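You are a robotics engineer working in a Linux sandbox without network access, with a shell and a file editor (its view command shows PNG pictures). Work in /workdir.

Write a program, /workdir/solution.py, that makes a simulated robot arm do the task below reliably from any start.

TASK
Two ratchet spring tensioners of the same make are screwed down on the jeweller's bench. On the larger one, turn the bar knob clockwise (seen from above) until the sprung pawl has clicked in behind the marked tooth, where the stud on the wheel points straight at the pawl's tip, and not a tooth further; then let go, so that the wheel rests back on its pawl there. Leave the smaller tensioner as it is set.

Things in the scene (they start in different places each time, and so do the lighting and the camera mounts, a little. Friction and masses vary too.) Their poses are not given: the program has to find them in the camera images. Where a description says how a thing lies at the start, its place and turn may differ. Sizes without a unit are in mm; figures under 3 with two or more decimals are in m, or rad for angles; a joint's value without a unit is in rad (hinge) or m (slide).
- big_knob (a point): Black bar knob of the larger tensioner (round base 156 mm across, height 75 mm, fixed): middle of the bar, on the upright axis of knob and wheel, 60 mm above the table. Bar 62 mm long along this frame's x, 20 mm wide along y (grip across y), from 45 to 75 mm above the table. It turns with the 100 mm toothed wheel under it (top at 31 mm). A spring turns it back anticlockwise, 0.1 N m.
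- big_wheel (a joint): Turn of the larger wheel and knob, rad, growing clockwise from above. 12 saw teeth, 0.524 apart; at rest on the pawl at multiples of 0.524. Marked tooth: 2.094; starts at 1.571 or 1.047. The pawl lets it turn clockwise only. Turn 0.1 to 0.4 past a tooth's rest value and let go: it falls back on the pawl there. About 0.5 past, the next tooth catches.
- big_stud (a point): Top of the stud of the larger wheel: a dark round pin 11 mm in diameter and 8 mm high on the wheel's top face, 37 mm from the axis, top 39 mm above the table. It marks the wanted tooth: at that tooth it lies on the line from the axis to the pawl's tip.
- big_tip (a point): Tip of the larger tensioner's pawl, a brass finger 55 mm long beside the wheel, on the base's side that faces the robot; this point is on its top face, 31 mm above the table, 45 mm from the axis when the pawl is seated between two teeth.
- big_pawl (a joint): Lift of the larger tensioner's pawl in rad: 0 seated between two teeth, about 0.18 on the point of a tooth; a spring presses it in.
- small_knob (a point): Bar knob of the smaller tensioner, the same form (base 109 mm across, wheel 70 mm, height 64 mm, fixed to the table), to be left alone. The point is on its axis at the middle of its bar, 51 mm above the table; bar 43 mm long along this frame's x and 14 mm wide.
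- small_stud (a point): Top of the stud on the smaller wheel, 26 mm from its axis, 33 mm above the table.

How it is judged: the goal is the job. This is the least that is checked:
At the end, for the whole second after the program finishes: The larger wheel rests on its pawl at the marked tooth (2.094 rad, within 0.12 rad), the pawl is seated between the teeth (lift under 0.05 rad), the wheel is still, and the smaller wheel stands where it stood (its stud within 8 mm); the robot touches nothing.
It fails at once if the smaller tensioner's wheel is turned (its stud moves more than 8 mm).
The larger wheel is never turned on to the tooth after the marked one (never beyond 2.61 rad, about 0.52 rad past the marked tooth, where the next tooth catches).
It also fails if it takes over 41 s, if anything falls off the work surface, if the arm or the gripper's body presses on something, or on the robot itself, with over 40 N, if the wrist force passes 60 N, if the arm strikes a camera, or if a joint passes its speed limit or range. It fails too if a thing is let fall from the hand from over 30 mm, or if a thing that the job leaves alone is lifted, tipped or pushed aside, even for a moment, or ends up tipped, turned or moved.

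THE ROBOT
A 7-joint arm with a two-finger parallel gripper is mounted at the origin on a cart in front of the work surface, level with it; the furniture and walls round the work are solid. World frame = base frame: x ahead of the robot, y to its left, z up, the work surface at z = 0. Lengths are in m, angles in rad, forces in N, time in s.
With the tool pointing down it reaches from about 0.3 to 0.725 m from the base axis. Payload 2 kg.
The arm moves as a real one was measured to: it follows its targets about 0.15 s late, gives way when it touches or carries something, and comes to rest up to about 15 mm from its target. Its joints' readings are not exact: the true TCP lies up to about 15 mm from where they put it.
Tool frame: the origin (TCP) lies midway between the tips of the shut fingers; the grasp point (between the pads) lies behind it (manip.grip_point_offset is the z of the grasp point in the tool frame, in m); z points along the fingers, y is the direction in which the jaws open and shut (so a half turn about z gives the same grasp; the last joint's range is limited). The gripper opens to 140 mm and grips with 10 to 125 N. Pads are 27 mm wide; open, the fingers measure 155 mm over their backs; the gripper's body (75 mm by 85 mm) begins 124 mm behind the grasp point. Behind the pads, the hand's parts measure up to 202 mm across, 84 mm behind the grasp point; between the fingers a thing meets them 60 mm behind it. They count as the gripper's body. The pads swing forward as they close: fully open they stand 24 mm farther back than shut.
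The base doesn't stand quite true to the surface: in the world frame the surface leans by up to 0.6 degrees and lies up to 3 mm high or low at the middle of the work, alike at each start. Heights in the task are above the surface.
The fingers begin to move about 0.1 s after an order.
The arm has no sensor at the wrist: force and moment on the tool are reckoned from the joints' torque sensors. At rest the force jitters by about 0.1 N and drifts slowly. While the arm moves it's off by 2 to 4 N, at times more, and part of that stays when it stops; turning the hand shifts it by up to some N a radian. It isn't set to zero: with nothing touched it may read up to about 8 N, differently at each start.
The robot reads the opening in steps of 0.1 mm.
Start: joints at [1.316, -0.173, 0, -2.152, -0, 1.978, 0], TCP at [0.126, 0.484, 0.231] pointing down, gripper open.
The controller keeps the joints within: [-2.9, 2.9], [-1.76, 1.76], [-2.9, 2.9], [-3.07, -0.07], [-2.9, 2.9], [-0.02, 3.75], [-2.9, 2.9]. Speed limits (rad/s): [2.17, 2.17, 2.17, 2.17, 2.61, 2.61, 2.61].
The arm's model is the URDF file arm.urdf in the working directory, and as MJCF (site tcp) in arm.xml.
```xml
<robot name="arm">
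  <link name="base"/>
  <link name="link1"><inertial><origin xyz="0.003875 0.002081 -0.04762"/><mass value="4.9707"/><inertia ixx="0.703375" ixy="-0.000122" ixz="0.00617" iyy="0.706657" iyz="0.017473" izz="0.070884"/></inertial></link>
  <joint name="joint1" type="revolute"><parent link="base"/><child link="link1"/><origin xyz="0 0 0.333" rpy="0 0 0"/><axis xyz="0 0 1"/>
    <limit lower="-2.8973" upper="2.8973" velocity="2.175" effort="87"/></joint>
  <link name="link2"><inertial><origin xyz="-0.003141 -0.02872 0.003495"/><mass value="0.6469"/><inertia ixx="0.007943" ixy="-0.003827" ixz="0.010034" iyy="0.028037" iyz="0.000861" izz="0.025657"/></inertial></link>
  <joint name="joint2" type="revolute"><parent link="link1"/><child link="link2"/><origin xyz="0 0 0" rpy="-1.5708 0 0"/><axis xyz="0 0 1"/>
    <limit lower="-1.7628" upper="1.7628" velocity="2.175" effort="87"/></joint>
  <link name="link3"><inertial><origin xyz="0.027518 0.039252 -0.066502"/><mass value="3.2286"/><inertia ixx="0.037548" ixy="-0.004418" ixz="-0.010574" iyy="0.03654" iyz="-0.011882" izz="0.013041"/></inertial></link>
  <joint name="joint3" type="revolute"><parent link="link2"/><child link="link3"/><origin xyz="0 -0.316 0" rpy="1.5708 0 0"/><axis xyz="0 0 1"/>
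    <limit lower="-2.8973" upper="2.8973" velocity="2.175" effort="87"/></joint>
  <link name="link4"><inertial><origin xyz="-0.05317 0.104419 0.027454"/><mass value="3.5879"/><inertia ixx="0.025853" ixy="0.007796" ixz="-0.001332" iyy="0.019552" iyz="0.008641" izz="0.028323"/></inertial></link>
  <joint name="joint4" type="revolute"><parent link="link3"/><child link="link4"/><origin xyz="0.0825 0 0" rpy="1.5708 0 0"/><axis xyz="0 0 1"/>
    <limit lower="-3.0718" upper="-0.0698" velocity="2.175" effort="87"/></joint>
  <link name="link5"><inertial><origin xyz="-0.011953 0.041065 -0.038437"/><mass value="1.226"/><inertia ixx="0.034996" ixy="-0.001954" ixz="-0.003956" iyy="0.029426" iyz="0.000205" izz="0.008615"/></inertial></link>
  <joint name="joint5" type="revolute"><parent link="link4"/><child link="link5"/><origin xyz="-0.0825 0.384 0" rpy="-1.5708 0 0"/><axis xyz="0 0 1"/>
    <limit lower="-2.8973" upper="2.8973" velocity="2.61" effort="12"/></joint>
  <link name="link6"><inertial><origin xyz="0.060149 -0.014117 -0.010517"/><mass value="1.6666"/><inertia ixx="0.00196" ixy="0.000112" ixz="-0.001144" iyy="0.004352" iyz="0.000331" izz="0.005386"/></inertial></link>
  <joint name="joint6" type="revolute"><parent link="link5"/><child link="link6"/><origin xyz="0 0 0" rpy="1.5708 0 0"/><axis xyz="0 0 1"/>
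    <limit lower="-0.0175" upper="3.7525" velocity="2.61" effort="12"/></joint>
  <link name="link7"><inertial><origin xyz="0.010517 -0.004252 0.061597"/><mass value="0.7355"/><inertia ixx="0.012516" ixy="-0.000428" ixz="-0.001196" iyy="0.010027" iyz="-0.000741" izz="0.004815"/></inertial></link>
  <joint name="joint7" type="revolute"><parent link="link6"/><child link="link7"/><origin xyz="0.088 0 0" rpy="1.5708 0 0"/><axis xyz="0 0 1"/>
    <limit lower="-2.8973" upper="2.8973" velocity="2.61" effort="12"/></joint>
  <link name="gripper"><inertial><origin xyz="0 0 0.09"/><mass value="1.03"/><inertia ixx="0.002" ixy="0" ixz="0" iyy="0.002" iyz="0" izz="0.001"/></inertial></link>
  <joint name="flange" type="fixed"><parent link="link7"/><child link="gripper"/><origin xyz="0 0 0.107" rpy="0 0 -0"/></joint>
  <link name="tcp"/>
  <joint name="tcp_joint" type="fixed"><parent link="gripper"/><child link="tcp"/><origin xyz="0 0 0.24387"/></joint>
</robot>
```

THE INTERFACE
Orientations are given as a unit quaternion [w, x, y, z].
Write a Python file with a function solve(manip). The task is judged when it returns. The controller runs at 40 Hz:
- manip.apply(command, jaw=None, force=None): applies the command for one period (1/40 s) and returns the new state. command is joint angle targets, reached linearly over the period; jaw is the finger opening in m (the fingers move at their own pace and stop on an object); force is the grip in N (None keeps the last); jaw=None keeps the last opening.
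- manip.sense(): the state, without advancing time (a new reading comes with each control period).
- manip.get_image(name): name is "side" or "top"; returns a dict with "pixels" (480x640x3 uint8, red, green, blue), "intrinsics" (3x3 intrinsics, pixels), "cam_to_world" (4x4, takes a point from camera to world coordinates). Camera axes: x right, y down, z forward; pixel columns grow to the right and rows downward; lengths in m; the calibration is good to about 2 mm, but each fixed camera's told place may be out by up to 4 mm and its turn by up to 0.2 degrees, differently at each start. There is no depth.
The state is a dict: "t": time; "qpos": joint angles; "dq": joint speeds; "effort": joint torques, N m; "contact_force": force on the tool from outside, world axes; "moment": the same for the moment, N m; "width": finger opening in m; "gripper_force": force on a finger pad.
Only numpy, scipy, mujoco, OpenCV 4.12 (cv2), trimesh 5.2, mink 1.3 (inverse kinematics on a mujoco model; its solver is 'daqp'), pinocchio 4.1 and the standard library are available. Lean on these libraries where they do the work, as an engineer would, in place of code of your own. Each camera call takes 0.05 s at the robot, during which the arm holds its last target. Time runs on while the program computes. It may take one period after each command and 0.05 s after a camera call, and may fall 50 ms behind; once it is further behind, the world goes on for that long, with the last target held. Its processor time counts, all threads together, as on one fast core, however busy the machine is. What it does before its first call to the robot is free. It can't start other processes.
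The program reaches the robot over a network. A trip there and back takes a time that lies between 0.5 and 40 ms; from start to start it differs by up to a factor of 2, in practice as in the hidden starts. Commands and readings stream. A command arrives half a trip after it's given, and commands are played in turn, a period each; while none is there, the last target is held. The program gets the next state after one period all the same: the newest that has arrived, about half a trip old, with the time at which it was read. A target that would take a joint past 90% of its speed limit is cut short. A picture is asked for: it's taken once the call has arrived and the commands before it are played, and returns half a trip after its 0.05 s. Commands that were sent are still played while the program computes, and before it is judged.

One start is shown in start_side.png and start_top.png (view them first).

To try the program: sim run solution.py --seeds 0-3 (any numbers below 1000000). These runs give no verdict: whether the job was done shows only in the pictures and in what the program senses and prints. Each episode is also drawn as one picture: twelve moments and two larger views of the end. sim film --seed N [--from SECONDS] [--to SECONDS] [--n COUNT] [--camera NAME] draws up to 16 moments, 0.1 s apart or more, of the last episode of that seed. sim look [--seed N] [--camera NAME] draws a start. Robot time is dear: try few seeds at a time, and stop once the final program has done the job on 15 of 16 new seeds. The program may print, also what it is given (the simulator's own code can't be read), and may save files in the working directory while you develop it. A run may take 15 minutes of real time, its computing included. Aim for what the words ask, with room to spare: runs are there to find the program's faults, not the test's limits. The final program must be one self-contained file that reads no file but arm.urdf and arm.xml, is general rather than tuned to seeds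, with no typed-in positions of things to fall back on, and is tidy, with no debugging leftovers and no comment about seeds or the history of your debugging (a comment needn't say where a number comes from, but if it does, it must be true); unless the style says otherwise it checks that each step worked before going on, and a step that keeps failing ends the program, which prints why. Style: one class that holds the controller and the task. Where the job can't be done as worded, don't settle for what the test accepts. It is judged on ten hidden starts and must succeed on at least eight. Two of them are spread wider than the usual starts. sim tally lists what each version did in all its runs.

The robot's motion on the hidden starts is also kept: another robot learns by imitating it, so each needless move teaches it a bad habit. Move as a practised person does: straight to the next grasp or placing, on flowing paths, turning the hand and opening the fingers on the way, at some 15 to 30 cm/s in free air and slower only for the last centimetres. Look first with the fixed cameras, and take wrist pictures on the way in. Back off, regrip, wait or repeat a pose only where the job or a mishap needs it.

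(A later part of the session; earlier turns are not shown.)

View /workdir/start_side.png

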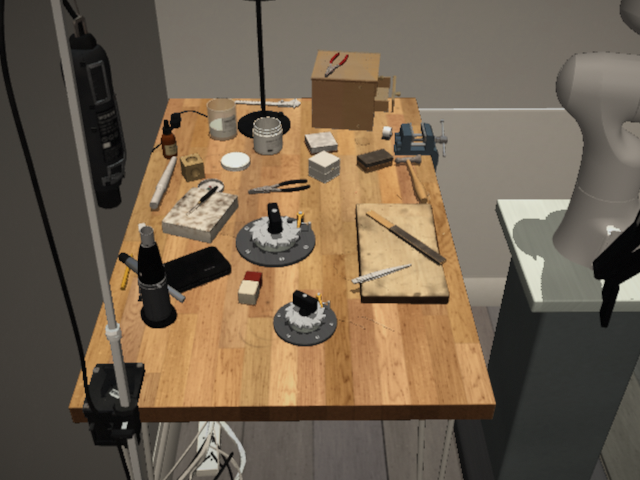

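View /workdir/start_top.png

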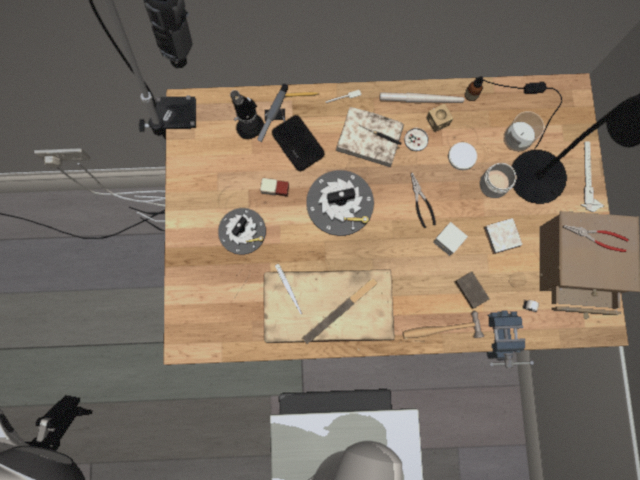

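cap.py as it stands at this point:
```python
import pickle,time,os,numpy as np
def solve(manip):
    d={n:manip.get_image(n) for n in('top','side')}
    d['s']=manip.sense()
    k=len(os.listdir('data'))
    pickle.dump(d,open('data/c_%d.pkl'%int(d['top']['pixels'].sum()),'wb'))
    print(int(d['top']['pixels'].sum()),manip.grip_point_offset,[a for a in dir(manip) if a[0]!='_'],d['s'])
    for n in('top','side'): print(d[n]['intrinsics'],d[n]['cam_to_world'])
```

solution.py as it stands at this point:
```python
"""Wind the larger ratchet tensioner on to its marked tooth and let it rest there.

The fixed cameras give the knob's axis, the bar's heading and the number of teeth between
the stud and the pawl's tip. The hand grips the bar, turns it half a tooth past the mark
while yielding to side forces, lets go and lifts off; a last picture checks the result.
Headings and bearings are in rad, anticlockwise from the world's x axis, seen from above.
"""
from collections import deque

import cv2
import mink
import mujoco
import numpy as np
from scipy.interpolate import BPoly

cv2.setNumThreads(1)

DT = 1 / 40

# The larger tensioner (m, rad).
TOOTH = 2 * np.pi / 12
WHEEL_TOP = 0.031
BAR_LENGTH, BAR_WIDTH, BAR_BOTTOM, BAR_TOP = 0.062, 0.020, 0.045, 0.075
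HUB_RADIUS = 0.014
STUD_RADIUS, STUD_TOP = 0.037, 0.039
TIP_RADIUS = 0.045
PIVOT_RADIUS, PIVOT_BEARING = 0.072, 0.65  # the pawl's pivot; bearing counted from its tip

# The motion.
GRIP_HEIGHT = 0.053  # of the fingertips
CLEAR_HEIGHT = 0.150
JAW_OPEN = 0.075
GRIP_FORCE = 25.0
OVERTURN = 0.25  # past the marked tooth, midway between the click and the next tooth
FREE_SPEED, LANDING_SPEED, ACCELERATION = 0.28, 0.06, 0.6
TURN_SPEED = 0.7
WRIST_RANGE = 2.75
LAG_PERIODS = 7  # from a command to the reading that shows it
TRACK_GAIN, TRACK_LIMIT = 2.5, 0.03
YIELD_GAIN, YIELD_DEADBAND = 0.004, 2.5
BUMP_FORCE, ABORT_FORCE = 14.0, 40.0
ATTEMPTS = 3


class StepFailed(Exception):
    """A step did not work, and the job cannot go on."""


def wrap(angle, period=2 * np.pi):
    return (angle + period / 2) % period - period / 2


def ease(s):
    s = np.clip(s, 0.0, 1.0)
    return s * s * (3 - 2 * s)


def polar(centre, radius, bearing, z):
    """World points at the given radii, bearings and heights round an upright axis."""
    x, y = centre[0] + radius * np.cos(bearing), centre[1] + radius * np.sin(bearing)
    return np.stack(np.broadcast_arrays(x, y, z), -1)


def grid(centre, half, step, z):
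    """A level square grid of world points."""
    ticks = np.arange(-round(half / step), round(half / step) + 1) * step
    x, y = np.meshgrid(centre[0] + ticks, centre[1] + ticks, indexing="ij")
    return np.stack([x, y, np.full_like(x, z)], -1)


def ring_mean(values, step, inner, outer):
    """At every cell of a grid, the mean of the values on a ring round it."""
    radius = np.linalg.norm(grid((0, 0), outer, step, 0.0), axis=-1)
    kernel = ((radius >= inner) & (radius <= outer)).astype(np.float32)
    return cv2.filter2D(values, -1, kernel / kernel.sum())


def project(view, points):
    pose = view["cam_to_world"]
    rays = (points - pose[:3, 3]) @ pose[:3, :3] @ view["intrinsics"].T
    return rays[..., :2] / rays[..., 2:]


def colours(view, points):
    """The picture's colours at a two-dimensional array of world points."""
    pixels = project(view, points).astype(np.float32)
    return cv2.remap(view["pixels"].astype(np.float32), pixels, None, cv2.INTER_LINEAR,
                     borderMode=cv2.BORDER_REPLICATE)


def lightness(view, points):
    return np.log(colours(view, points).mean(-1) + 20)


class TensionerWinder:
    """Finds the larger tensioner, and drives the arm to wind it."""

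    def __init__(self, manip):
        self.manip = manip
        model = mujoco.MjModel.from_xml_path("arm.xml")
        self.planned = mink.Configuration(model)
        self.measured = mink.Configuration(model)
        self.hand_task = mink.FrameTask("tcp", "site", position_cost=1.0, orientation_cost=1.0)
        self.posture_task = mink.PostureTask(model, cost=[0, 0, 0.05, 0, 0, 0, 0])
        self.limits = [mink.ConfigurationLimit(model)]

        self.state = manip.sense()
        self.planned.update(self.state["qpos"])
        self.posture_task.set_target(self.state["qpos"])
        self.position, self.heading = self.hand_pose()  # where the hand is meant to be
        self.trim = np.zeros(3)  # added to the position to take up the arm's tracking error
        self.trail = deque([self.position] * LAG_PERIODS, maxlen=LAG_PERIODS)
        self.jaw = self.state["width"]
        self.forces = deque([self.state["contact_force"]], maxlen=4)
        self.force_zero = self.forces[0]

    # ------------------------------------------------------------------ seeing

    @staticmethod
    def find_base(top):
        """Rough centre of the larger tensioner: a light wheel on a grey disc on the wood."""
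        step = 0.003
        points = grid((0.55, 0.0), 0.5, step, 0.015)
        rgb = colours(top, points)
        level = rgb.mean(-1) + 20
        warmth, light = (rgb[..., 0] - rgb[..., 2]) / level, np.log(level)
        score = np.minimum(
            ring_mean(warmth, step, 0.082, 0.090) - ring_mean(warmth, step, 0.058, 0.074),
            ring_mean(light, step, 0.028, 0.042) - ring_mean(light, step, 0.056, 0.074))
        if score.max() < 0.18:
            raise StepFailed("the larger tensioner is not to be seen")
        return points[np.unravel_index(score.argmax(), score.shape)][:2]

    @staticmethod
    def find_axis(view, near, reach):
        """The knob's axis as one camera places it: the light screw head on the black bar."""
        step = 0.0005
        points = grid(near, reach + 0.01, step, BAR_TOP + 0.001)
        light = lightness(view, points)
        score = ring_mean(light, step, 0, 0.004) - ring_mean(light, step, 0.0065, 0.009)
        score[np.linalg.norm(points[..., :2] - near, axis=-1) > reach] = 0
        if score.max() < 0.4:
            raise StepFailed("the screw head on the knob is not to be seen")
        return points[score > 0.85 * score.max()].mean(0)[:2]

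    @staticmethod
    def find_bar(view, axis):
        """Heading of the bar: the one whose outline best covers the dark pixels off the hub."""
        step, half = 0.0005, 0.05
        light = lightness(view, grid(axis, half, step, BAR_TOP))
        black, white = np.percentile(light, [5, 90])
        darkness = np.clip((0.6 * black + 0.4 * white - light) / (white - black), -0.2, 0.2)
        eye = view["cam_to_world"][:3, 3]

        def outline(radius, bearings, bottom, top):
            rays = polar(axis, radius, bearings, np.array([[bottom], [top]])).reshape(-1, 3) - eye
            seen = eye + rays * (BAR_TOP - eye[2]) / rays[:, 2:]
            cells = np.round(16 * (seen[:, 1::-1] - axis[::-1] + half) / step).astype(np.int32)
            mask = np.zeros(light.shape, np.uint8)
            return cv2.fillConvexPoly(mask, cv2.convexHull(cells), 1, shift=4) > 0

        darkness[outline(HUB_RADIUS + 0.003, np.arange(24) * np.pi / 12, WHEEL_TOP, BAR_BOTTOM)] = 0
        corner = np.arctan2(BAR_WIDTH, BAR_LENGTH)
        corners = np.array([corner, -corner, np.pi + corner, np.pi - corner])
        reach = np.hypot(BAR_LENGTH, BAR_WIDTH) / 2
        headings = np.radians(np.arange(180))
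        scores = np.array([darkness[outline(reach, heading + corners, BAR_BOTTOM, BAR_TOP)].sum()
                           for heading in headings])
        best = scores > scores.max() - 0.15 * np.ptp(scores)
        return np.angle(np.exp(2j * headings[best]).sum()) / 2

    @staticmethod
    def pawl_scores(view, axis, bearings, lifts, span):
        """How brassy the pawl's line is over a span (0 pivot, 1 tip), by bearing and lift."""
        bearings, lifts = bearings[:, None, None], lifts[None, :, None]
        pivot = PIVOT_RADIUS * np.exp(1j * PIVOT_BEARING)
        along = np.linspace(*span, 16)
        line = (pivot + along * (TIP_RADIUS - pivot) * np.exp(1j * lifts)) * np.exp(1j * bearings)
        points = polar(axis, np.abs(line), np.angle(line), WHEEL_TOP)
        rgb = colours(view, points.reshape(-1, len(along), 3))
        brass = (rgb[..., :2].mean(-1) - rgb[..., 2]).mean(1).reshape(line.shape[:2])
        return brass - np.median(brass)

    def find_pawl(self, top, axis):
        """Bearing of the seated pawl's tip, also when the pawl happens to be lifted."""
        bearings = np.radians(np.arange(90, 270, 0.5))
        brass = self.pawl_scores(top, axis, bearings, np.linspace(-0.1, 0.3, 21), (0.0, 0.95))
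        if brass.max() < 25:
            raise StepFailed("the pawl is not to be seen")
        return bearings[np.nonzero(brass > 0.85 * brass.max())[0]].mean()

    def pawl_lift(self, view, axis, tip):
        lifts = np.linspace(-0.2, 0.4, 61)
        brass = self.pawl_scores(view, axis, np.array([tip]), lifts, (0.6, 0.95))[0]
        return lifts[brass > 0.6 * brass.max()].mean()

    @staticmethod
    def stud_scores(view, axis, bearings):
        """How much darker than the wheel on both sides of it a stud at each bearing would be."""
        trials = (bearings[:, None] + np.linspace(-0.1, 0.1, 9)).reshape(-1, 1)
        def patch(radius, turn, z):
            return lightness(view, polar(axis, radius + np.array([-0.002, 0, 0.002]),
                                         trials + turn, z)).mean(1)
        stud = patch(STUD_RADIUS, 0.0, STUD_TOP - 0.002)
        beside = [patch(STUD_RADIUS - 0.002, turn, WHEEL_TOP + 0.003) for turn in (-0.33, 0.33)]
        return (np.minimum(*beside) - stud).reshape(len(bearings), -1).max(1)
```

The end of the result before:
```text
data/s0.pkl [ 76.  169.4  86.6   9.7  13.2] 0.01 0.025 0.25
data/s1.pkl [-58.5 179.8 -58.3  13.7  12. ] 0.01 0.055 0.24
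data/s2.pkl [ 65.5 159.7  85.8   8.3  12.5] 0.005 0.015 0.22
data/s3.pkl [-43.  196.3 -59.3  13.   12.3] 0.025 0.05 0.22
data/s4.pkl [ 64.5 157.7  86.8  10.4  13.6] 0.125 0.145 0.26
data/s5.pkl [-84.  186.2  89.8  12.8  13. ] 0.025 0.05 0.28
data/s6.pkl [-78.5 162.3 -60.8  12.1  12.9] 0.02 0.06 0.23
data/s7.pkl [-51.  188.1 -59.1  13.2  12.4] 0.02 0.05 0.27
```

```bash
cd /workdir; python - <<'E'
s=open('solution.py').read()
s=s.replace("step, half = 0.0005, 0.05\n","step, half = 0.001, 0.05\n").replace("np.radians(np.arange(180))","np.radians(np.arange(0, 180, 2))")
s=s.replace("np.arange(90, 270, 0.5)","np.arange(60, 300, 0.5)").replace("np.linspace(-0.1, 0.3, 21)","np.linspace(-0.06, 0.27, 12)")
s+='''
    def teeth_to_go(self, view, axis, tip, candidates):
        """Clicks from the wheel's present tooth to the marked one."""
        scores = self.stud_scores(view, axis, tip + np.array(candidates) * TOOTH)
        if scores.max() < 0.25:
            raise StepFailed("the stud is not to be seen")
        return candidates[scores.argmax()]

    def survey(self):
        """Locate the tensioner with both cameras; return the clicks to go."""
        top, side = self.manip.get_image("top"), self.manip.get_image("side")
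        top_axis = self.find_axis(top, self.find_base(top), 0.014)
        self.side_axis = self.find_axis(side, top_axis, 0.022)
        # The side camera looks along y at a slant, so it counts for less in y.
        self.axis = top_axis + np.array([0.5, 0.3]) * (self.side_axis - top_axis)
        self.tip = self.find_pawl(top, top_axis)
        teeth = self.teeth_to_go(top, top_axis, self.tip, (0, 1, 2, 3))
        # At rest the bar lies a whole number of teeth from the pawl's tip, which is seen better.
        bar = self.find_bar(top, top_axis)
        bar -= wrap(bar - self.tip, TOOTH)
        self.marked_heading = bar - teeth * TOOTH
        return teeth

    def inspect(self):
        """With the hand lifted off: the clicks still to go, and whether the pawl is seated."""
        side = self.manip.get_image("side")
        teeth = self.teeth_to_go(side, self.side_axis, self.tip, (-1, 0, 1, 2))
        return teeth, self.pawl_lift(side, self.side_axis, self.tip) < PERCHED_LIFT

    # ------------------------------------------------------------------ control

    def hand_pose(self):
        """Position of the TCP and heading of the tool's x axis, by the joint readings."""
        self.measured.update(self.state["qpos"])
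        pose = self.measured.get_transform_frame_to_world("tcp", "site").as_matrix()
        return pose[:3, 3], np.arctan2(pose[1, 0], pose[0, 0])

    def force(self):
        return np.mean(self.forces, axis=0) - self.force_zero

    def zero_force(self):
        self.force_zero = np.mean(self.forces, axis=0)

    def step(self):
        """Command the present position, heading and opening for one period."""
        down = mink.SO3.from_z_radians(self.heading) @ mink.SO3.from_x_radians(np.pi)
        self.hand_task.set_target(
            mink.SE3.from_rotation_and_translation(down, self.position + self.trim))
        for _ in range(2):
            speed = mink.solve_ik(self.planned, [self.hand_task, self.posture_task], DT, "daqp",
                                  damping=1e-5, limits=self.limits)
            self.planned.integrate_inplace(speed, DT)
        self.state = self.manip.apply(self.planned.q, jaw=self.jaw, force=GRIP_FORCE)
        self.trail.append(self.position)
        self.forces.append(self.state["contact_force"])

    def step_tracking(self):
        """One period in free air, trimming away the error left after the arm's lag."""
        error = self.trail[0] - self.hand_pose()[0]
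        self.trim = np.clip(self.trim + TRACK_GAIN * DT * error, -TRACK_LIMIT, TRACK_LIMIT)
        self.step()

    def step_yielding(self):
        """One period at the knob, giving way to it so that it centres the hand."""
        force = self.force()
        size = np.linalg.norm(force)
        if size > ABORT_FORCE:
            raise StepFailed(f"the hand is jammed on the knob ({size:.0f} N)")
        if size > YIELD_DEADBAND:
            self.position = self.position + YIELD_GAIN * DT * force * (1 - YIELD_DEADBAND / size)
        self.step()

    @staticmethod
    def timed_path(control_points, land):
        """Points one period apart on a Bezier curve, slow at the end if the hand is landing."""
        points = BPoly(np.array(control_points)[:, None], [0, 1])(np.linspace(0, 1, 400))
        lengths = np.linalg.norm(np.diff(points, axis=0), axis=1)
        gone = np.cumsum(lengths) - lengths / 2
        left = lengths.sum() - gone
        speed = np.minimum(FREE_SPEED, np.sqrt(2 * ACCELERATION * np.minimum(gone, left)))
        if land:
            speed = np.minimum(speed, np.sqrt(LANDING_SPEED ** 2
                                              + ACCELERATION * np.maximum(left - 0.03, 0)))
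        times = np.r_[0, np.cumsum(lengths / speed)]
        ticks = np.linspace(0, times[-1], int(np.ceil(times[-1] / DT)) + 1)[1:]
        return np.stack([np.interp(ticks, times, column) for column in points.T], -1)

    # ------------------------------------------------------------------ the job

    def grip_heading(self, teeth):
        """Of the bar's two headings, the nearest that leaves the wrist room for the turn."""
        turn = teeth * TOOTH + OVERTURN
        bar = self.marked_heading + teeth * TOOTH
        nearest = self.heading + wrap(bar - self.heading, np.pi)
        for heading in sorted(nearest + np.pi * np.arange(-1, 2), key=lambda h: abs(h - self.heading)):
            wrist = np.arctan2(self.axis[1], self.axis[0]) - heading
            if -WRIST_RANGE < wrist < WRIST_RANGE - turn:
                return heading
        raise StepFailed("the wrist has no room for the turn")

    def reach(self, heading, opening):
        """Sweep over the knob and down round the bar; False if the fingers meet something."""
        goal = np.r_[self.axis, GRIP_HEIGHT]
        above = np.r_[self.axis, min(self.position[2], CLEAR_HEIGHT)]
        path = self.timed_path([self.position, (self.position + above) / 2, above, above, goal], True)
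        first_heading, first_jaw = self.heading, self.jaw
        aligned = max(np.argmax(path[:, 2] < BAR_TOP + 0.03), 1)
        for i, self.position in enumerate(path):
            share = ease((i + 1) / aligned)
            self.heading = first_heading + share * (heading - first_heading)
            self.jaw = first_jaw + share * (opening - first_jaw)
            self.step_tracking()
            if i <= aligned:
                self.zero_force()
            elif self.force()[2] > BUMP_FORCE:
                return False
        for _ in range(LAG_PERIODS):
            self.step_tracking()
        return np.linalg.norm(self.hand_pose()[0] - goal) < 0.008

    def grip(self):
        """Close on the bar; False unless the fingers come to hold something of its width."""
        self.zero_force()
        widths = deque(maxlen=4)
        for _ in range(round(3 / DT)):
            self.jaw = max(self.jaw - CLOSING_SPEED * DT, 0.0)
            self.step_yielding()
            widths.append(self.state["width"])
            if self.jaw < widths[-1] - 0.015 and np.ptp(widths) < 0.0005:
                break
        return abs(self.state["width"] - BAR_WIDTH) < 0.005

    def turn(self, heading):
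        """Turn the held knob to a heading; False if the wrist did not get there."""
        first = self.heading
        periods = round((abs(heading - first) / TURN_SPEED + 0.4) / DT)
        for i in range(periods):
            self.heading = first + ease((i + 1) / periods) * (heading - first)
            self.step_yielding()
        for _ in range(round(1 / DT)):
            if abs(wrap(self.hand_pose()[1] - heading)) < 0.05:
                return True
            self.step_yielding()
        return False

    def let_go(self):
        """Open slowly at first, so that the wheel sinks back and the pawl has time to seat."""
        self.jaw = self.state["width"]
        while self.jaw < BAR_WIDTH + 0.012:
            self.jaw += EASING_SPEED * DT
            self.step_yielding()
        self.jaw = JAW_RELEASE
        for _ in range(round(1.5 / DT)):
            if self.state["width"] > JAW_RELEASE - 0.01:
                return
            self.step_yielding()
        raise StepFailed("the fingers do not open")

    def lift_off(self):
        above = np.r_[self.position[:2], CLEAR_HEIGHT]
        for self.position in self.timed_path([self.position, above], False):
            self.step()
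        for _ in range(LAG_PERIODS):
            self.step()

    def wind(self, teeth, opening):
        """One go at the knob, ending with the hand clear above it; returns what went wrong."""
        heading = self.grip_heading(teeth)
        if not self.reach(heading, opening):
            self.lift_off()
            return "the fingers did not get down round the bar"
        trouble = None
        if not self.grip():
            trouble = "the fingers did not close on the bar"
        elif not self.turn(heading - teeth * TOOTH - OVERTURN):
            trouble = "the knob did not turn all the way"
        self.let_go()
        self.lift_off()
        return trouble

    def run(self):
        teeth = self.survey()
        print(f"knob at {self.axis.round(3)}, {teeth} click(s) to go")
        for attempt in range(ATTEMPTS):
            trouble = self.wind(teeth, JAW_OPEN + 0.015 * attempt)
            teeth, seated = self.inspect()
            if teeth < 0:
                raise StepFailed("the wheel has gone past the marked tooth")
            if teeth == 0 and seated:
                print("the wheel rests on its pawl at the marked tooth")
                return
            trouble = trouble or (f"{teeth} click(s) short" if teeth else "the pawl is not seated")
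            print(f"attempt {attempt + 1}: {trouble}")
        raise StepFailed(f"{trouble}, after {ATTEMPTS} attempts")


def solve(manip):
    try:
        TensionerWinder(manip).run()
    except StepFailed as reason:
        print(f"stopped: {reason}")
'''
s=s.replace("JAW_OPEN = 0.075\n","JAW_OPEN, JAW_RELEASE = 0.075, 0.060\nCLOSING_SPEED, EASING_SPEED = 0.07, 0.02\n")
s=s.replace("\n# The motion.","PERCHED_LIFT = 0.10  # a pawl seen lifted by more than this is caught on a tooth's point\n\n# The motion.")
open('solution.py','w').write(s)
E
cat > mkdev.sh <<'E'
sed 's/^def solve(manip)/def _solve(manip)/' solution.py > dev.py
cat >> dev.py <<'F'

def solve(manip):
    import pickle,sys
    log=[];ims=[]
    class M:
        sense=staticmethod(manip.sense)
        def get_image(s,n):
            im=manip.get_image(n);ims.append(im);return im
        def apply(s,q,jaw=None,force=None):
            st=manip.apply(q,jaw=jaw,force=force)
            f=sys._getframe(2);ph=f.f_code.co_name
            if ph.startswith('step'): ph=f.f_back.f_code.co_name
            log.append(dict(st,cmd=np.array(q),jaw=jaw,ph=ph,pos=w.position.copy(),trim=w.trim.copy(),hd=w.heading,f0=w.force_zero));return st
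    w=TensionerWinder(M())
    try: w.run()
    except StepFailed as e: print('stopped',e)
    finally:
        key='%.4f_%.4f'%tuple(w.axis);print(key)
        pickle.dump(dict(log=log,ims=ims,axis=w.axis,side_axis=w.side_axis,tip=w.tip,mh=w.marked_heading),open('data/r_%s.pkl'%key,'wb'))
F
E
cat > pl.py <<'E'
import pickle,sys,numpy as np,mujoco
m=mujoco.MjModel.from_xml_path('arm.xml');D=mujoco.MjData(m)
def fk(q):
    D.qpos[:]=q;mujoco.mj_kinematics(m,D);R=D.site_xmat[0].reshape(3,3);return D.site_xpos[0].copy(),np.arctan2(R[1,0],R[0,0]),R[:2,2].copy()
np.set_printoptions(suppress=True,linewidth=200,precision=1,floatmode='fixed')
if __name__=='__main__':
  d=pickle.load(open(sys.argv[1],'rb'));A=np.r_[d['axis'],0]
  for l in d['log'][::int(sys.argv[2])]:
    p,h,t=fk(l['qpos'])
    print('%.2f %-8s'%(l['t'],l['ph']),'ref',1e3*(l['pos']-A),'p',1e3*(p-A),'trim',1e3*l['trim'],'h %.3f %.3f'%(l['hd'],h),'tilt',np.degrees(t),'w %.1f %.1f gf %.0f'%(1e3*l['jaw'],1e3*l['width'],l['gripper_force']),'F',l['contact_force']-l['f0'],'Mz %.2f'%l['moment'][2])
E
sh mkdev.sh; sim run dev.py --seeds 1; python pl.py data/r_*.pkl 4
```

```text
seed 1: ran (10.51 s, 0.08 s of it while the program computed)
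  peaks (forces smoothed over 0.04 s; joint_speed as a share of its limit): {'wrist_N': 10.01, 'joint_speed': 0.41}
  printed:
    knob at [ 0.574 -0.077], 2 click(s) to go
    the wheel rests on its pawl at the marked tooth
    0.5741_-0.0765
seed 1 drawn, picture: /workdir/pics/film_9_1.png
1 run
0.22 reach    ref [-447.4  559.3  229.8] p [-448.1  560.2  230.0] trim [0.0 0.0 0.0] h 1.316 1.316 tilt [-0.0 -0.1] w 140.0 140.0 gf 0 F [-0.2 -0.0  0.0] Mz -0.09
0.32 reach    ref [-443.5  554.4  229.1] p [-448.1  560.2  229.9] trim [ 0.0 -0.0 -0.0] h 1.320 1.316 tilt [-0.0 -0.1] w 139.7 140.0 gf 0 F [0.4 0.2 0.5] Mz -0.11
0.42 reach    ref [-435.8  544.8  227.8] p [-447.7  559.1  228.8] trim [ 0.1 -0.1  0.1] h 1.329 1.315 tilt [-0.1 -0.3] w 139.0 139.8 gf 0 F [-2.0  2.5  0.6] Mz 0.10
0.52 reach    ref [-424.4  530.5  225.7] p [-443.3  554.7  226.0] trim [ 0.7 -0.8  0.4] h 1.342 1.312 tilt [-0.2 -0.6] w 137.8 139.0 gf 0 F [-2.1 -0.5  0.3] Mz 0.01
0.62 reach    ref [-409.3  511.7  223.0] p [-432.4  544.5  222.7] trim [ 1.5 -2.1  1.2] h 1.360 1.317 tilt [-0.3 -1.0] w 136.4 137.9 gf 0 F [ 1.6  0.3 -0.5] Mz -0.22
0.72 reach    ref [-392.0  490.1  220.0] p [-416.1  527.8  220.4] trim [ 1.6 -3.7  2.3] h 1.382 1.327 tilt [-0.5 -1.3] w 134.6 136.5 gf 0 F [-0.7  0.3 -0.4] Mz 0.00
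0.82 reach    ref [-374.7  468.4  216.9] p [-397.0  505.4  219.0] trim [ 1.1 -5.1  3.2] h 1.407 1.342 tilt [-0.8 -1.4] w 132.5 134.8 gf 0 F [ 1.6  2.5 -1.1] Mz -0.06
0.92 reach    ref [-357.4  446.8  213.8] p [-378.5  480.0  218.1] trim [ 0.0 -5.9  3.6] h 1.435 1.361 tilt [-1.0 -1.4] w 130.2 132.7 gf 0 F [-1.5  0.2  0.3] Mz 0.06
1.02 reach    ref [-340.1  425.1  210.7] p [-362.7  454.7  216.8] trim [-1.1 -5.7  3.5] h 1.465 1.386 tilt [-1.1 -1.4] w 127.6 130.5 gf 0 F [ 1.2 -2.5  0.1] Mz -0.20
1.12 reach    ref [-322.7  403.5  207.6] p [-348.8  430.4  214.6] trim [-1.6 -4.7  3.0] h 1.499 1.414 tilt [-1.3 -1.4] w 124.9 127.9 gf 0 F [ 0.4  1.7 -0.2] Mz -0.15
1.22 reach    ref [-305.4  381.8  204.4] p [-334.8  407.5  211.5] trim [-1.3 -3.2  2.4] h 1.534 1.445 tilt [-1.5 -1.4] w 121.9 125.1 gf 0 F [ 0.1 -0.5  0.9] Mz -0.11
1.32 reach    ref [-288.1  360.2  201.3] p [-318.8  386.7  207.9] trim [-0.3 -1.6  1.8] h 1.571 1.479 tilt [-1.5 -1.3] w 118.9 122.2 gf 0 F [-0.1 -1.1  1.0] Mz -0.12
1.42 reach    ref [-270.8  338.5  198.2] p [-301.2  366.7  203.9] trim [ 0.9 -0.2  1.4] h 1.609 1.513 tilt [-1.5 -1.1] w 115.7 119.2 gf 0 F [ 0.0  1.9 -1.8] Mz -0.04
1.52 reach    ref [-253.5  316.9  195.0] p [-282.9  346.7  200.0] trim [1.9 0.7 1.3] h 1.648 1.550 tilt [-1.5 -0.9] w 112.5 116.1 gf 0 F [0.5 0.2 0.6] Mz -0.16
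1.62 reach    ref [-236.2  295.2  191.8] p [-264.9  326.0  196.8] trim [2.7 1.3 1.2] h 1.687 1.588 tilt [-1.5 -0.7] w 109.2 112.8 gf 0 F [-0.5  2.1  1.0] Mz -0.09
1.72 reach    ref [-218.9  273.6  188.5] p [-247.6  304.8  194.6] trim [3.4 1.6 1.1] h 1.727 1.626 tilt [-1.3 -0.4] w 105.9 109.5 gf 0 F [-0.9 -0.6 -0.5] Mz -0.03
1.82 reach    ref [-201.6  252.0  185.2] p [-230.5  283.3  192.5] trim [4.1 1.9 0.7] h 1.767 1.665 tilt [-1.1 -0.2] w 102.6 106.2 gf 0 F [-0.7 -1.0  1.7] Mz 0.02
1.92 reach    ref [-184.3  230.3  181.8] p [-213.6  261.9  188.8] trim [4.9 2.2 0.1] h 1.806 1.705 tilt [-0.8  0.0] w 99.3 102.8 gf 0 F [-0.4 -0.1  0.8] Mz -0.06
2.02 reach    ref [-167.0  208.7  178.4] p [-197.2  240.3  183.4] trim [ 5.8  2.4 -0.2] h 1.844 1.744 tilt [-0.6  0.1] w 96.2 99.7 gf 0 F [-1.1 -0.2 -3.2] Mz -0.01
2.12 reach    ref [-149.7  187.1  174.8] p [-180.3  218.9  178.9] trim [ 6.9  2.6 -0.1] h 1.881 1.783 tilt [-0.4  0.2] w 93.1 96.4 gf 0 F [ 0.3 -1.5  0.5] Mz -0.04
2.22 reach    ref [-132.4  165.5  171.0] p [-162.5  197.9  175.8] trim [8.1 2.7 0.2] h 1.916 1.821 tilt [-0.2  0.3] w 90.2 93.4 gf 0 F [ 0.3 -0.3  2.4] Mz -0.10
2.32 reach    ref [-115.2  144.0  167.0] p [-144.3  176.9  173.2] trim [9.1 2.6 0.3] h 1.949 1.858 tilt [-0.1  0.3] w 87.4 90.4 gf 0 F [-1.3 -0.1 -0.1] Mz 0.05
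2.42 reach    ref [-98.0 122.4 162.7] p [-126.2  155.6  170.0] trim [9.8 2.5 0.2] h 1.980 1.893 tilt [0.0 0.2] w 84.9 87.6 gf 0 F [-0.7 -1.6  2.1] Mz -0.03
2.52 reach    ref [-80.8 101.0 158.0] p [-108.4  134.2  166.0] trim [10.3  2.2 -0.1] h 2.008 1.926 tilt [0.0 0.2] w 82.5 85.2 gf 0 F [ 0.9 -0.7  0.9] Mz -0.14
2.62 reach    ref [-63.7  79.6 152.6] p [-91.0 112.7 161.2] trim [10.8  2.0 -0.3] h 2.033 1.957 tilt [0.0 0.1] w 80.4 82.8 gf 0 F [ 1.7  0.3 -0.4] Mz -0.26
2.72 reach    ref [-47.2  59.0 146.2] p [-73.8  91.2 156.0] trim [11.2  1.8 -0.5] h 2.055 1.985 tilt [-0.0  0.1] w 78.7 80.7 gf 0 F [-0.6  0.4 -2.1] Mz -0.10
2.82 reach    ref [-32.7  40.9 138.9] p [-57.0  70.0 150.0] trim [11.6  1.5 -0.6] h 2.072 2.010 tilt [-0.1  0.0] w 77.2 78.9 gf 0 F [ 0.0 -0.7 -0.5] Mz -0.08
2.92 reach    ref [-20.5  25.7 130.4] p [-41.1  50.0 142.9] trim [12.0  1.3 -0.8] h 2.086 2.031 tilt [-0.1 -0.0] w 76.1 77.3 gf 0 F [ 0.1 -1.6 -2.2] Mz -0.01
3.02 reach    ref [-11.1  13.9 119.9] p [-27.2  32.8 134.4] trim [12.3  1.3 -0.7] h 2.095 2.049 tilt [-0.3 -0.0] w 75.3 76.1 gf 0 F [ 2.2 -0.1  2.4] Mz -0.23
3.12 reach    ref [ -5.1   6.4 108.1] p [-15.8  19.2 124.3] trim [12.5  1.3 -0.6] h 2.098 2.063 tilt [-0.5 -0.1] w 75.0 75.5 gf 0 F [2.3 0.0 0.3] Mz -0.29
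3.22 reach    ref [-2.2  2.7 96.7] p [ -7.4   9.7 112.4] trim [12.5  1.4 -0.3] h 2.099 2.072 tilt [-0.7 -0.1] w 75.0 75.1 gf 0 F [-0.1  0.4  0.9] Mz -0.13
3.32 reach    ref [-0.9  1.2 87.5] p [-2.2  4.4 99.6] trim [12.4  1.3  0.2] h 2.099 2.077 tilt [-1.0 -0.1] w 75.0 75.1 gf 0 F [-1.1 -0.2  1.5] Mz -0.06
3.42 reach    ref [-0.5  0.6 80.9] p [ 0.3  2.7 88.0] trim [12.0  1.2  1.0] h 2.099 2.080 tilt [-1.2 -0.1] w 75.0 75.1 gf 0 F [ 0.0  1.0 -0.5] Mz -0.15
3.52 reach    ref [-0.2  0.3 74.9] p [ 1.4  2.6 80.1] trim [11.6  0.9  2.0] h 2.099 2.081 tilt [-1.3 -0.1] w 75.0 75.1 gf 0 F [ 0.7  2.3 -1.1] Mz -0.27
3.62 reach    ref [-0.1  0.1 69.0] p [ 2.1  2.6 75.9] trim [11.0  0.4  2.8] h 2.099 2.082 tilt [-1.3 -0.1] w 75.0 75.1 gf 0 F [ 0.3 -0.5 -1.0] Mz -0.15
3.72 reach    ref [-0.0  0.0 63.0] p [ 2.5  1.8 73.1] trim [10.4 -0.1  3.0] h 2.099 2.082 tilt [-1.3 -0.1] w 75.0 75.1 gf 0 F [-1.0  0.6 -0.8] Mz -0.11
3.82 reach    ref [-0.0  0.0 57.0] p [ 2.7  0.8 69.4] trim [ 9.7 -0.4  2.5] h 2.099 2.081 tilt [-1.3 -0.1] w 75.0 75.1 gf 0 F [-1.0  2.0 -1.0] Mz -0.10
3.92 reach    ref [ 0.0  0.0 53.0] p [ 2.6 -0.0 63.6] trim [ 9.0 -0.6  1.6] h 2.099 2.081 tilt [-1.4 -0.1] w 75.0 75.1 gf 0 F [ 0.1 -0.1  1.2] Mz -0.17
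4.02 reach    ref [ 0.0  0.0 53.0] p [ 2.1 -0.3 56.4] trim [ 8.4 -0.5  0.8] h 2.099 2.081 tilt [-1.5 -0.0] w 75.0 75.1 gf 0 F [-1.4  0.8  0.2] Mz -0.07
4.12 grip     ref [ 0.0  0.0 53.0] p [ 1.8 -0.3 51.6] trim [ 8.0 -0.4  0.6] h 2.099 2.082 tilt [-1.6 -0.0] w 73.2 75.1 gf 0 F [ 1.3 -1.3  0.2] Mz -0.21
4.22 grip     ref [ 0.0  0.0 53.0] p [ 2.1 -0.2 50.7] trim [ 8.0 -0.4  0.6] h 2.099 2.082 tilt [-1.5 -0.0] w 66.2 73.8 gf 0 F [-0.6 -1.6  0.9] Mz -0.07
4.32 grip     ref [ 0.0  0.0 53.0] p [ 2.5 -0.2 50.8] trim [ 8.0 -0.4  0.6] h 2.099 2.082 tilt [-1.5 -0.1] w 59.2 66.9 gf 0 F [-0.4 -0.7  1.5] Mz -0.09
4.42 grip     ref [ 0.0  0.0 53.0] p [ 2.5 -0.2 50.8] trim [ 8.0 -0.4  0.6] h 2.099 2.082 tilt [-1.4 -0.1] w 52.2 59.9 gf 0 F [-1.3 -0.8  0.7] Mz -0.01
4.52 grip     ref [ 0.0  0.0 53.0] p [ 2.6 -0.2 50.8] trim [ 8.0 -0.4  0.6] h 2.099 2.082 tilt [-1.4 -0.1] w 45.2 52.9 gf 0 F [-1.1 -1.2  0.4] Mz -0.01
4.62 grip     ref [ 0.0  0.0 53.0] p [ 2.6 -0.2 50.8] trim [ 8.0 -0.4  0.6] h 2.099 2.082 tilt [-1.4 -0.1] w 38.2 45.9 gf 0 F [-1.4 -1.2  0.5] Mz 0.01
4.72 grip     ref [ 0.0  0.0 53.0] p [ 2.6 -0.2 50.8] trim [ 8.0 -0.4  0.6] h 2.099 2.082 tilt [-1.4 -0.1] w 31.2 38.9 gf 0 F [-1.5 -0.9  0.5] Mz -0.00
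4.82 grip     ref [ 0.0  0.0 53.0] p [ 2.6 -0.2 50.8] trim [ 8.0 -0.4  0.6] h 2.099 2.082 tilt [-1.4 -0.1] w 24.2 32.0 gf 0 F [-1.3 -0.7  0.7] Mz -0.01
4.92 grip     ref [-0.4 -0.2 53.4] p [ 1.2 -1.3 50.6] trim [ 8.0 -0.4  0.6] h 2.099 2.081 tilt [-1.6 -0.1] w 17.2 25.0 gf 5 F [-10.1  -3.6   9.7] Mz 0.03
5.02 grip     ref [-2.6 -1.3 55.7] p [-0.3 -2.0 51.0] trim [ 8.0 -0.4  0.6] h 2.099 2.079 tilt [-1.6 -0.0] w 10.2 20.6 gf 25 F [-0.9 -4.6  2.8] Mz -0.15
5.12 turn     ref [-3.0 -1.8 56.2] p [-0.3 -2.1 51.0] trim [ 8.0 -0.4  0.6] h 2.098 2.079 tilt [-1.6 -0.0] w 5.0 20.6 gf 24 F [-1.0 -1.7  3.0] Mz -0.19
5.22 turn     ref [-3.1 -1.9 56.4] p [-0.3 -2.2 51.0] trim [ 8.0 -0.4  0.6] h 2.087 2.079 tilt [-1.6 -0.0] w 5.0 20.6 gf 24 F [-1.0 -0.8  3.0] Mz -0.21
5.32 turn     ref [-3.2 -2.0 56.7] p [-0.3 -2.2 51.0] trim [ 8.0 -0.4  0.6] h 2.062 2.079 tilt [-1.6 -0.0] w 5.0 20.6 gf 24 F [-1.0 -0.2  3.1] Mz -0.21
5.42 turn     ref [-3.3 -2.0 57.0] p [-0.3 -2.3 51.0] trim [ 8.0 -0.4  0.6] h 2.025 2.079 tilt [-1.6 -0.0] w 5.0 20.6 gf 24 F [-0.9  0.2  3.0] Mz -0.22
5.52 turn     ref [-3.4 -2.0 57.2] p [-0.3 -2.3 51.0] trim [ 8.0 -0.4  0.6] h 1.977 2.068 tilt [-1.6 -0.0] w 5.0 20.6 gf 24 F [0.2 0.5 1.6] Mz -0.13
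5.62 turn     ref [-3.4 -2.0 57.2] p [-0.1 -2.1 51.0] trim [ 8.0 -0.4  0.6] h 1.920 2.040 tilt [-1.6 -0.0] w 5.0 20.6 gf 24 F [-1.3 -0.5 -1.0] Mz 0.18
5.72 turn     ref [-3.4 -2.0 57.2] p [ 0.2 -1.9 51.1] trim [ 8.0 -0.4  0.6] h 1.854 1.996 tilt [-1.6 -0.0] w 5.0 20.6 gf 24 F [ 0.7 -1.3 -3.7] Mz 0.09
5.82 turn     ref [-3.3 -2.0 57.1] p [ 0.7 -1.7 51.1] trim [ 8.0 -0.4  0.6] h 1.781 1.941 tilt [-1.5 -0.1] w 5.0 20.6 gf 24 F [ 1.4 -0.7 -4.3] Mz 0.05
5.92 turn     ref [-3.2 -2.1 56.7] p [ 1.3 -1.6 51.1] trim [ 8.0 -0.4  0.6] h 1.703 1.877 tilt [-1.4 -0.1] w 5.0 20.6 gf 24 F [ 0.6  0.7 -2.7] Mz 0.13
6.02 turn     ref [-3.1 -2.1 56.3] p [ 1.9 -1.4 51.1] trim [ 8.0 -0.4  0.6] h 1.621 1.805 tilt [-1.3 -0.1] w 5.0 20.6 gf 24 F [ 3.0  0.0 -5.4] Mz -0.05
6.12 turn     ref [-2.7 -2.2 55.6] p [ 2.6 -1.2 51.1] trim [ 8.0 -0.4  0.6] h 1.536 1.728 tilt [-1.1 -0.1] w 5.0 20.6 gf 24 F [ 1.0 -1.6 -4.6] Mz 0.13
6.22 turn     ref [-2.3 -2.3 54.7] p [ 3.3 -1.1 51.0] trim [ 8.0 -0.4  0.6] h 1.450 1.647 tilt [-1.0 -0.1] w 5.0 20.6 gf 24 F [ 1.8 -0.5 -2.9] Mz 0.07
6.32 turn     ref [-2.2 -2.4 54.2] p [ 4.1 -1.0 51.0] trim [ 8.0 -0.4  0.6] h 1.364 1.562 tilt [-0.9 -0.1] w 5.0 20.6 gf 24 F [ 1.5  0.8 -2.6] Mz 0.10
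6.42 turn     ref [-2.0 -2.5 53.9] p [ 4.9 -1.0 50.9] trim [ 8.0 -0.4  0.6] h 1.279 1.477 tilt [-0.8 -0.1] w 5.0 20.6 gf 24 F [ 2.3 -0.0 -3.3] Mz 0.04
6.52 turn     ref [-1.7 -2.6 53.5] p [ 5.6 -1.1 50.9] trim [ 8.0 -0.4  0.6] h 1.197 1.392 tilt [-0.6 -0.1] w 5.0 20.6 gf 24 F [ 2.2 -1.2 -2.1] Mz 0.01
6.62 turn     ref [-1.2 -2.7 53.1] p [ 6.4 -1.3 50.9] trim [ 8.0 -0.4  0.6] h 1.119 1.308 tilt [-0.5 -0.1] w 5.0 20.6 gf 24 F [ 2.2 -1.0 -1.8] Mz 0.05
6.72 turn     ref [-0.9 -2.8 52.9] p [ 7.1 -1.5 50.9] trim [ 8.0 -0.4  0.6] h 1.046 1.226 tilt [-0.4 -0.2] w 5.0 20.6 gf 24 F [ 2.4 -1.9 -3.1] Mz -0.00
6.82 turn     ref [-0.7 -3.0 52.7] p [ 7.7 -1.7 50.9] trim [ 8.0 -0.4  0.6] h 0.980 1.149 tilt [-0.3 -0.2] w 5.0 20.6 gf 24 F [ 2.1  0.5 -2.7] Mz 0.15
6.92 turn     ref [-0.4 -3.1 52.4] p [ 8.3 -2.0 50.8] trim [ 8.0 -0.4  0.6] h 0.923 1.077 tilt [-0.2 -0.2] w 5.0 20.6 gf 24 F [ 3.0 -1.7 -1.8] Mz -0.02
7.02 turn     ref [-0.0 -3.3 52.2] p [ 8.9 -2.2 50.8] trim [ 8.0 -0.4  0.6] h 0.875 1.012 tilt [-0.1 -0.2] w 5.0 20.6 gf 24 F [ 3.1 -3.7 -1.8] Mz -0.21
7.12 turn     ref [ 0.5 -3.7 52.0] p [ 9.3 -2.5 50.8] trim [ 8.0 -0.4  0.6] h 0.838 0.955 tilt [-0.0 -0.2] w 5.0 20.6 gf 24 F [ 0.7 -2.0 -0.6] Mz 0.06
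7.22 turn     ref [ 0.6 -3.9 51.9] p [ 9.6 -2.8 50.8] trim [ 8.0 -0.4  0.6] h 0.813 0.909 tilt [ 0.0 -0.2] w 5.0 20.6 gf 24 F [ 2.0 -2.2 -0.5] Mz -0.04
7.32 turn     ref [ 0.6 -4.0 51.9] p [ 9.9 -3.0 50.8] trim [ 8.0 -0.4  0.6] h 0.802 0.873 tilt [ 0.1 -0.2] w 5.0 20.6 gf 24 F [ 0.8 -1.9  0.5] Mz 0.04
7.42 turn     ref [ 0.7 -4.1 51.9] p [10.1 -3.2 50.8] trim [ 8.0 -0.4  0.6] h 0.801 0.849 tilt [ 0.1 -0.2] w 5.0 20.6 gf 24 F [ 0.2 -2.3 -0.6] Mz 0.03
7.52 let_go   ref [ 0.7 -4.1 51.9] p [10.1 -3.3 50.8] trim [ 8.0 -0.4  0.6] h 0.801 0.838 tilt [ 0.1 -0.2] w 22.6 20.6 gf 24 F [-0.3 -1.2  0.1] Mz 0.11
7.62 let_go   ref [ 0.7 -4.1 51.9] p [10.2 -3.3 50.7] trim [ 8.0 -0.4  0.6] h 0.801 0.834 tilt [ 0.1 -0.2] w 24.6 22.4 gf 6 F [-1.0 -1.4  1.8] Mz 0.05
7.72 let_go   ref [ 0.6 -4.2 52.1] p [ 9.9 -3.8 50.6] trim [ 8.0 -0.4  0.6] h 0.801 0.830 tilt [ 0.1 -0.2] w 26.6 24.4 gf 2 F [-4.9 -1.2  6.1] Mz -0.07
7.82 let_go   ref [-0.5 -4.7 53.6] p [ 9.4 -4.2 50.4] trim [ 8.0 -0.4  0.6] h 0.801 0.828 tilt [ 0.0 -0.2] w 28.6 26.3 gf 2 F [-4.9 -2.1  7.1] Mz -0.11
7.92 let_go   ref [-1.8 -5.2 55.4] p [ 9.0 -4.7 50.3] trim [ 8.0 -0.4  0.6] h 0.801 0.828 tilt [-0.0 -0.2] w 30.6 28.4 gf 1 F [-4.7 -3.0  4.2] Mz -0.16
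8.02 let_go   ref [-2.7 -6.0 56.6] p [ 8.9 -5.6 50.3] trim [ 8.0 -0.4  0.6] h 0.801 0.826 tilt [-0.0 -0.2] w 60.0 30.4 gf 0 F [-0.3 -4.3  2.5] Mz -0.31
8.12 let_go   ref [-2.9 -6.9 57.2] p [ 8.8 -7.4 50.7] trim [ 8.0 -0.4  0.6] h 0.801 0.823 tilt [-0.0 -0.2] w 60.0 34.3 gf 0 F [-2.8 -3.5  3.1] Mz -0.14
8.22 lift_off ref [-3.3 -7.4 58.0] p [ 9.0 -8.8 51.4] trim [ 8.0 -0.4  0.6] h 0.801 0.820 tilt [ 0.1 -0.2] w 60.0 58.0 gf 0 F [-2.0 -2.2  0.7] Mz -0.08
8.32 lift_off ref [-3.3 -7.4 62.9] p [ 9.3 -9.6 52.4] trim [ 8.0 -0.4  0.6] h 0.801 0.819 tilt [ 0.2 -0.2] w 60.0 60.0 gf 0 F [-2.6 -4.6  1.9] Mz -0.23
8.42 lift_off ref [-3.3 -7.4 73.7] p [10.1 -9.8 54.0] trim [ 8.0 -0.4  0.6] h 0.801 0.819 tilt [ 0.3 -0.3] w 60.0 60.0 gf 0 F [-3.2 -2.4  0.1] Mz -0.04
8.52 lift_off ref [-3.3 -7.4 90.4] p [ 11.8 -10.0  59.3] trim [ 8.0 -0.4  0.6] h 0.801 0.819 tilt [ 0.7 -0.3] w 60.0 60.0 gf 0 F [-3.1 -2.8  0.1] Mz -0.08
8.62 lift_off ref [ -3.3  -7.4 112.2] p [ 12.6 -10.1  71.2] trim [ 8.0 -0.4  0.6] h 0.801 0.819 tilt [ 1.0 -0.3] w 60.0 60.0 gf 0 F [-3.5 -3.1 -1.2] Mz -0.08
8.72 lift_off ref [ -3.3  -7.4 130.3] p [ 13.6 -10.2  91.4] trim [ 8.0 -0.4  0.6] h 0.801 0.819 tilt [ 1.1 -0.3] w 60.0 60.0 gf 0 F [-3.4 -2.4 -0.6] Mz -0.03
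8.82 lift_off ref [ -3.3  -7.4 142.6] p [ 14.0 -10.2 115.9] trim [ 8.0 -0.4  0.6] h 0.801 0.819 tilt [ 1.3 -0.4] w 60.0 60.0 gf 0 F [-2.5 -4.6  2.5] Mz -0.21
8.92 lift_off ref [ -3.3  -7.4 149.0] p [ 12.6  -9.9 136.2] trim [ 8.0 -0.4  0.6] h 0.801 0.819 tilt [ 1.4 -0.3] w 60.0 60.0 gf 0 F [-3.8 -2.6  2.6] Mz -0.05
9.02 lift_off ref [ -3.3  -7.4 150.0] p [ 10.4  -9.5 147.1] trim [ 8.0 -0.4  0.6] h 0.801 0.819 tilt [ 1.4 -0.3] w 60.0 60.0 gf 0 F [-2.1 -6.1  2.3] Mz -0.37
9.12 lift_off ref [ -3.3  -7.4 150.0] p [  9.1  -9.3 149.4] trim [ 8.0 -0.4  0.6] h 0.801 0.819 tilt [ 1.3 -0.3] w 60.0 60.0 gf 0 F [-2.0 -5.6  2.5] Mz -0.29
```

View /workdir/pics/film_9_1.png

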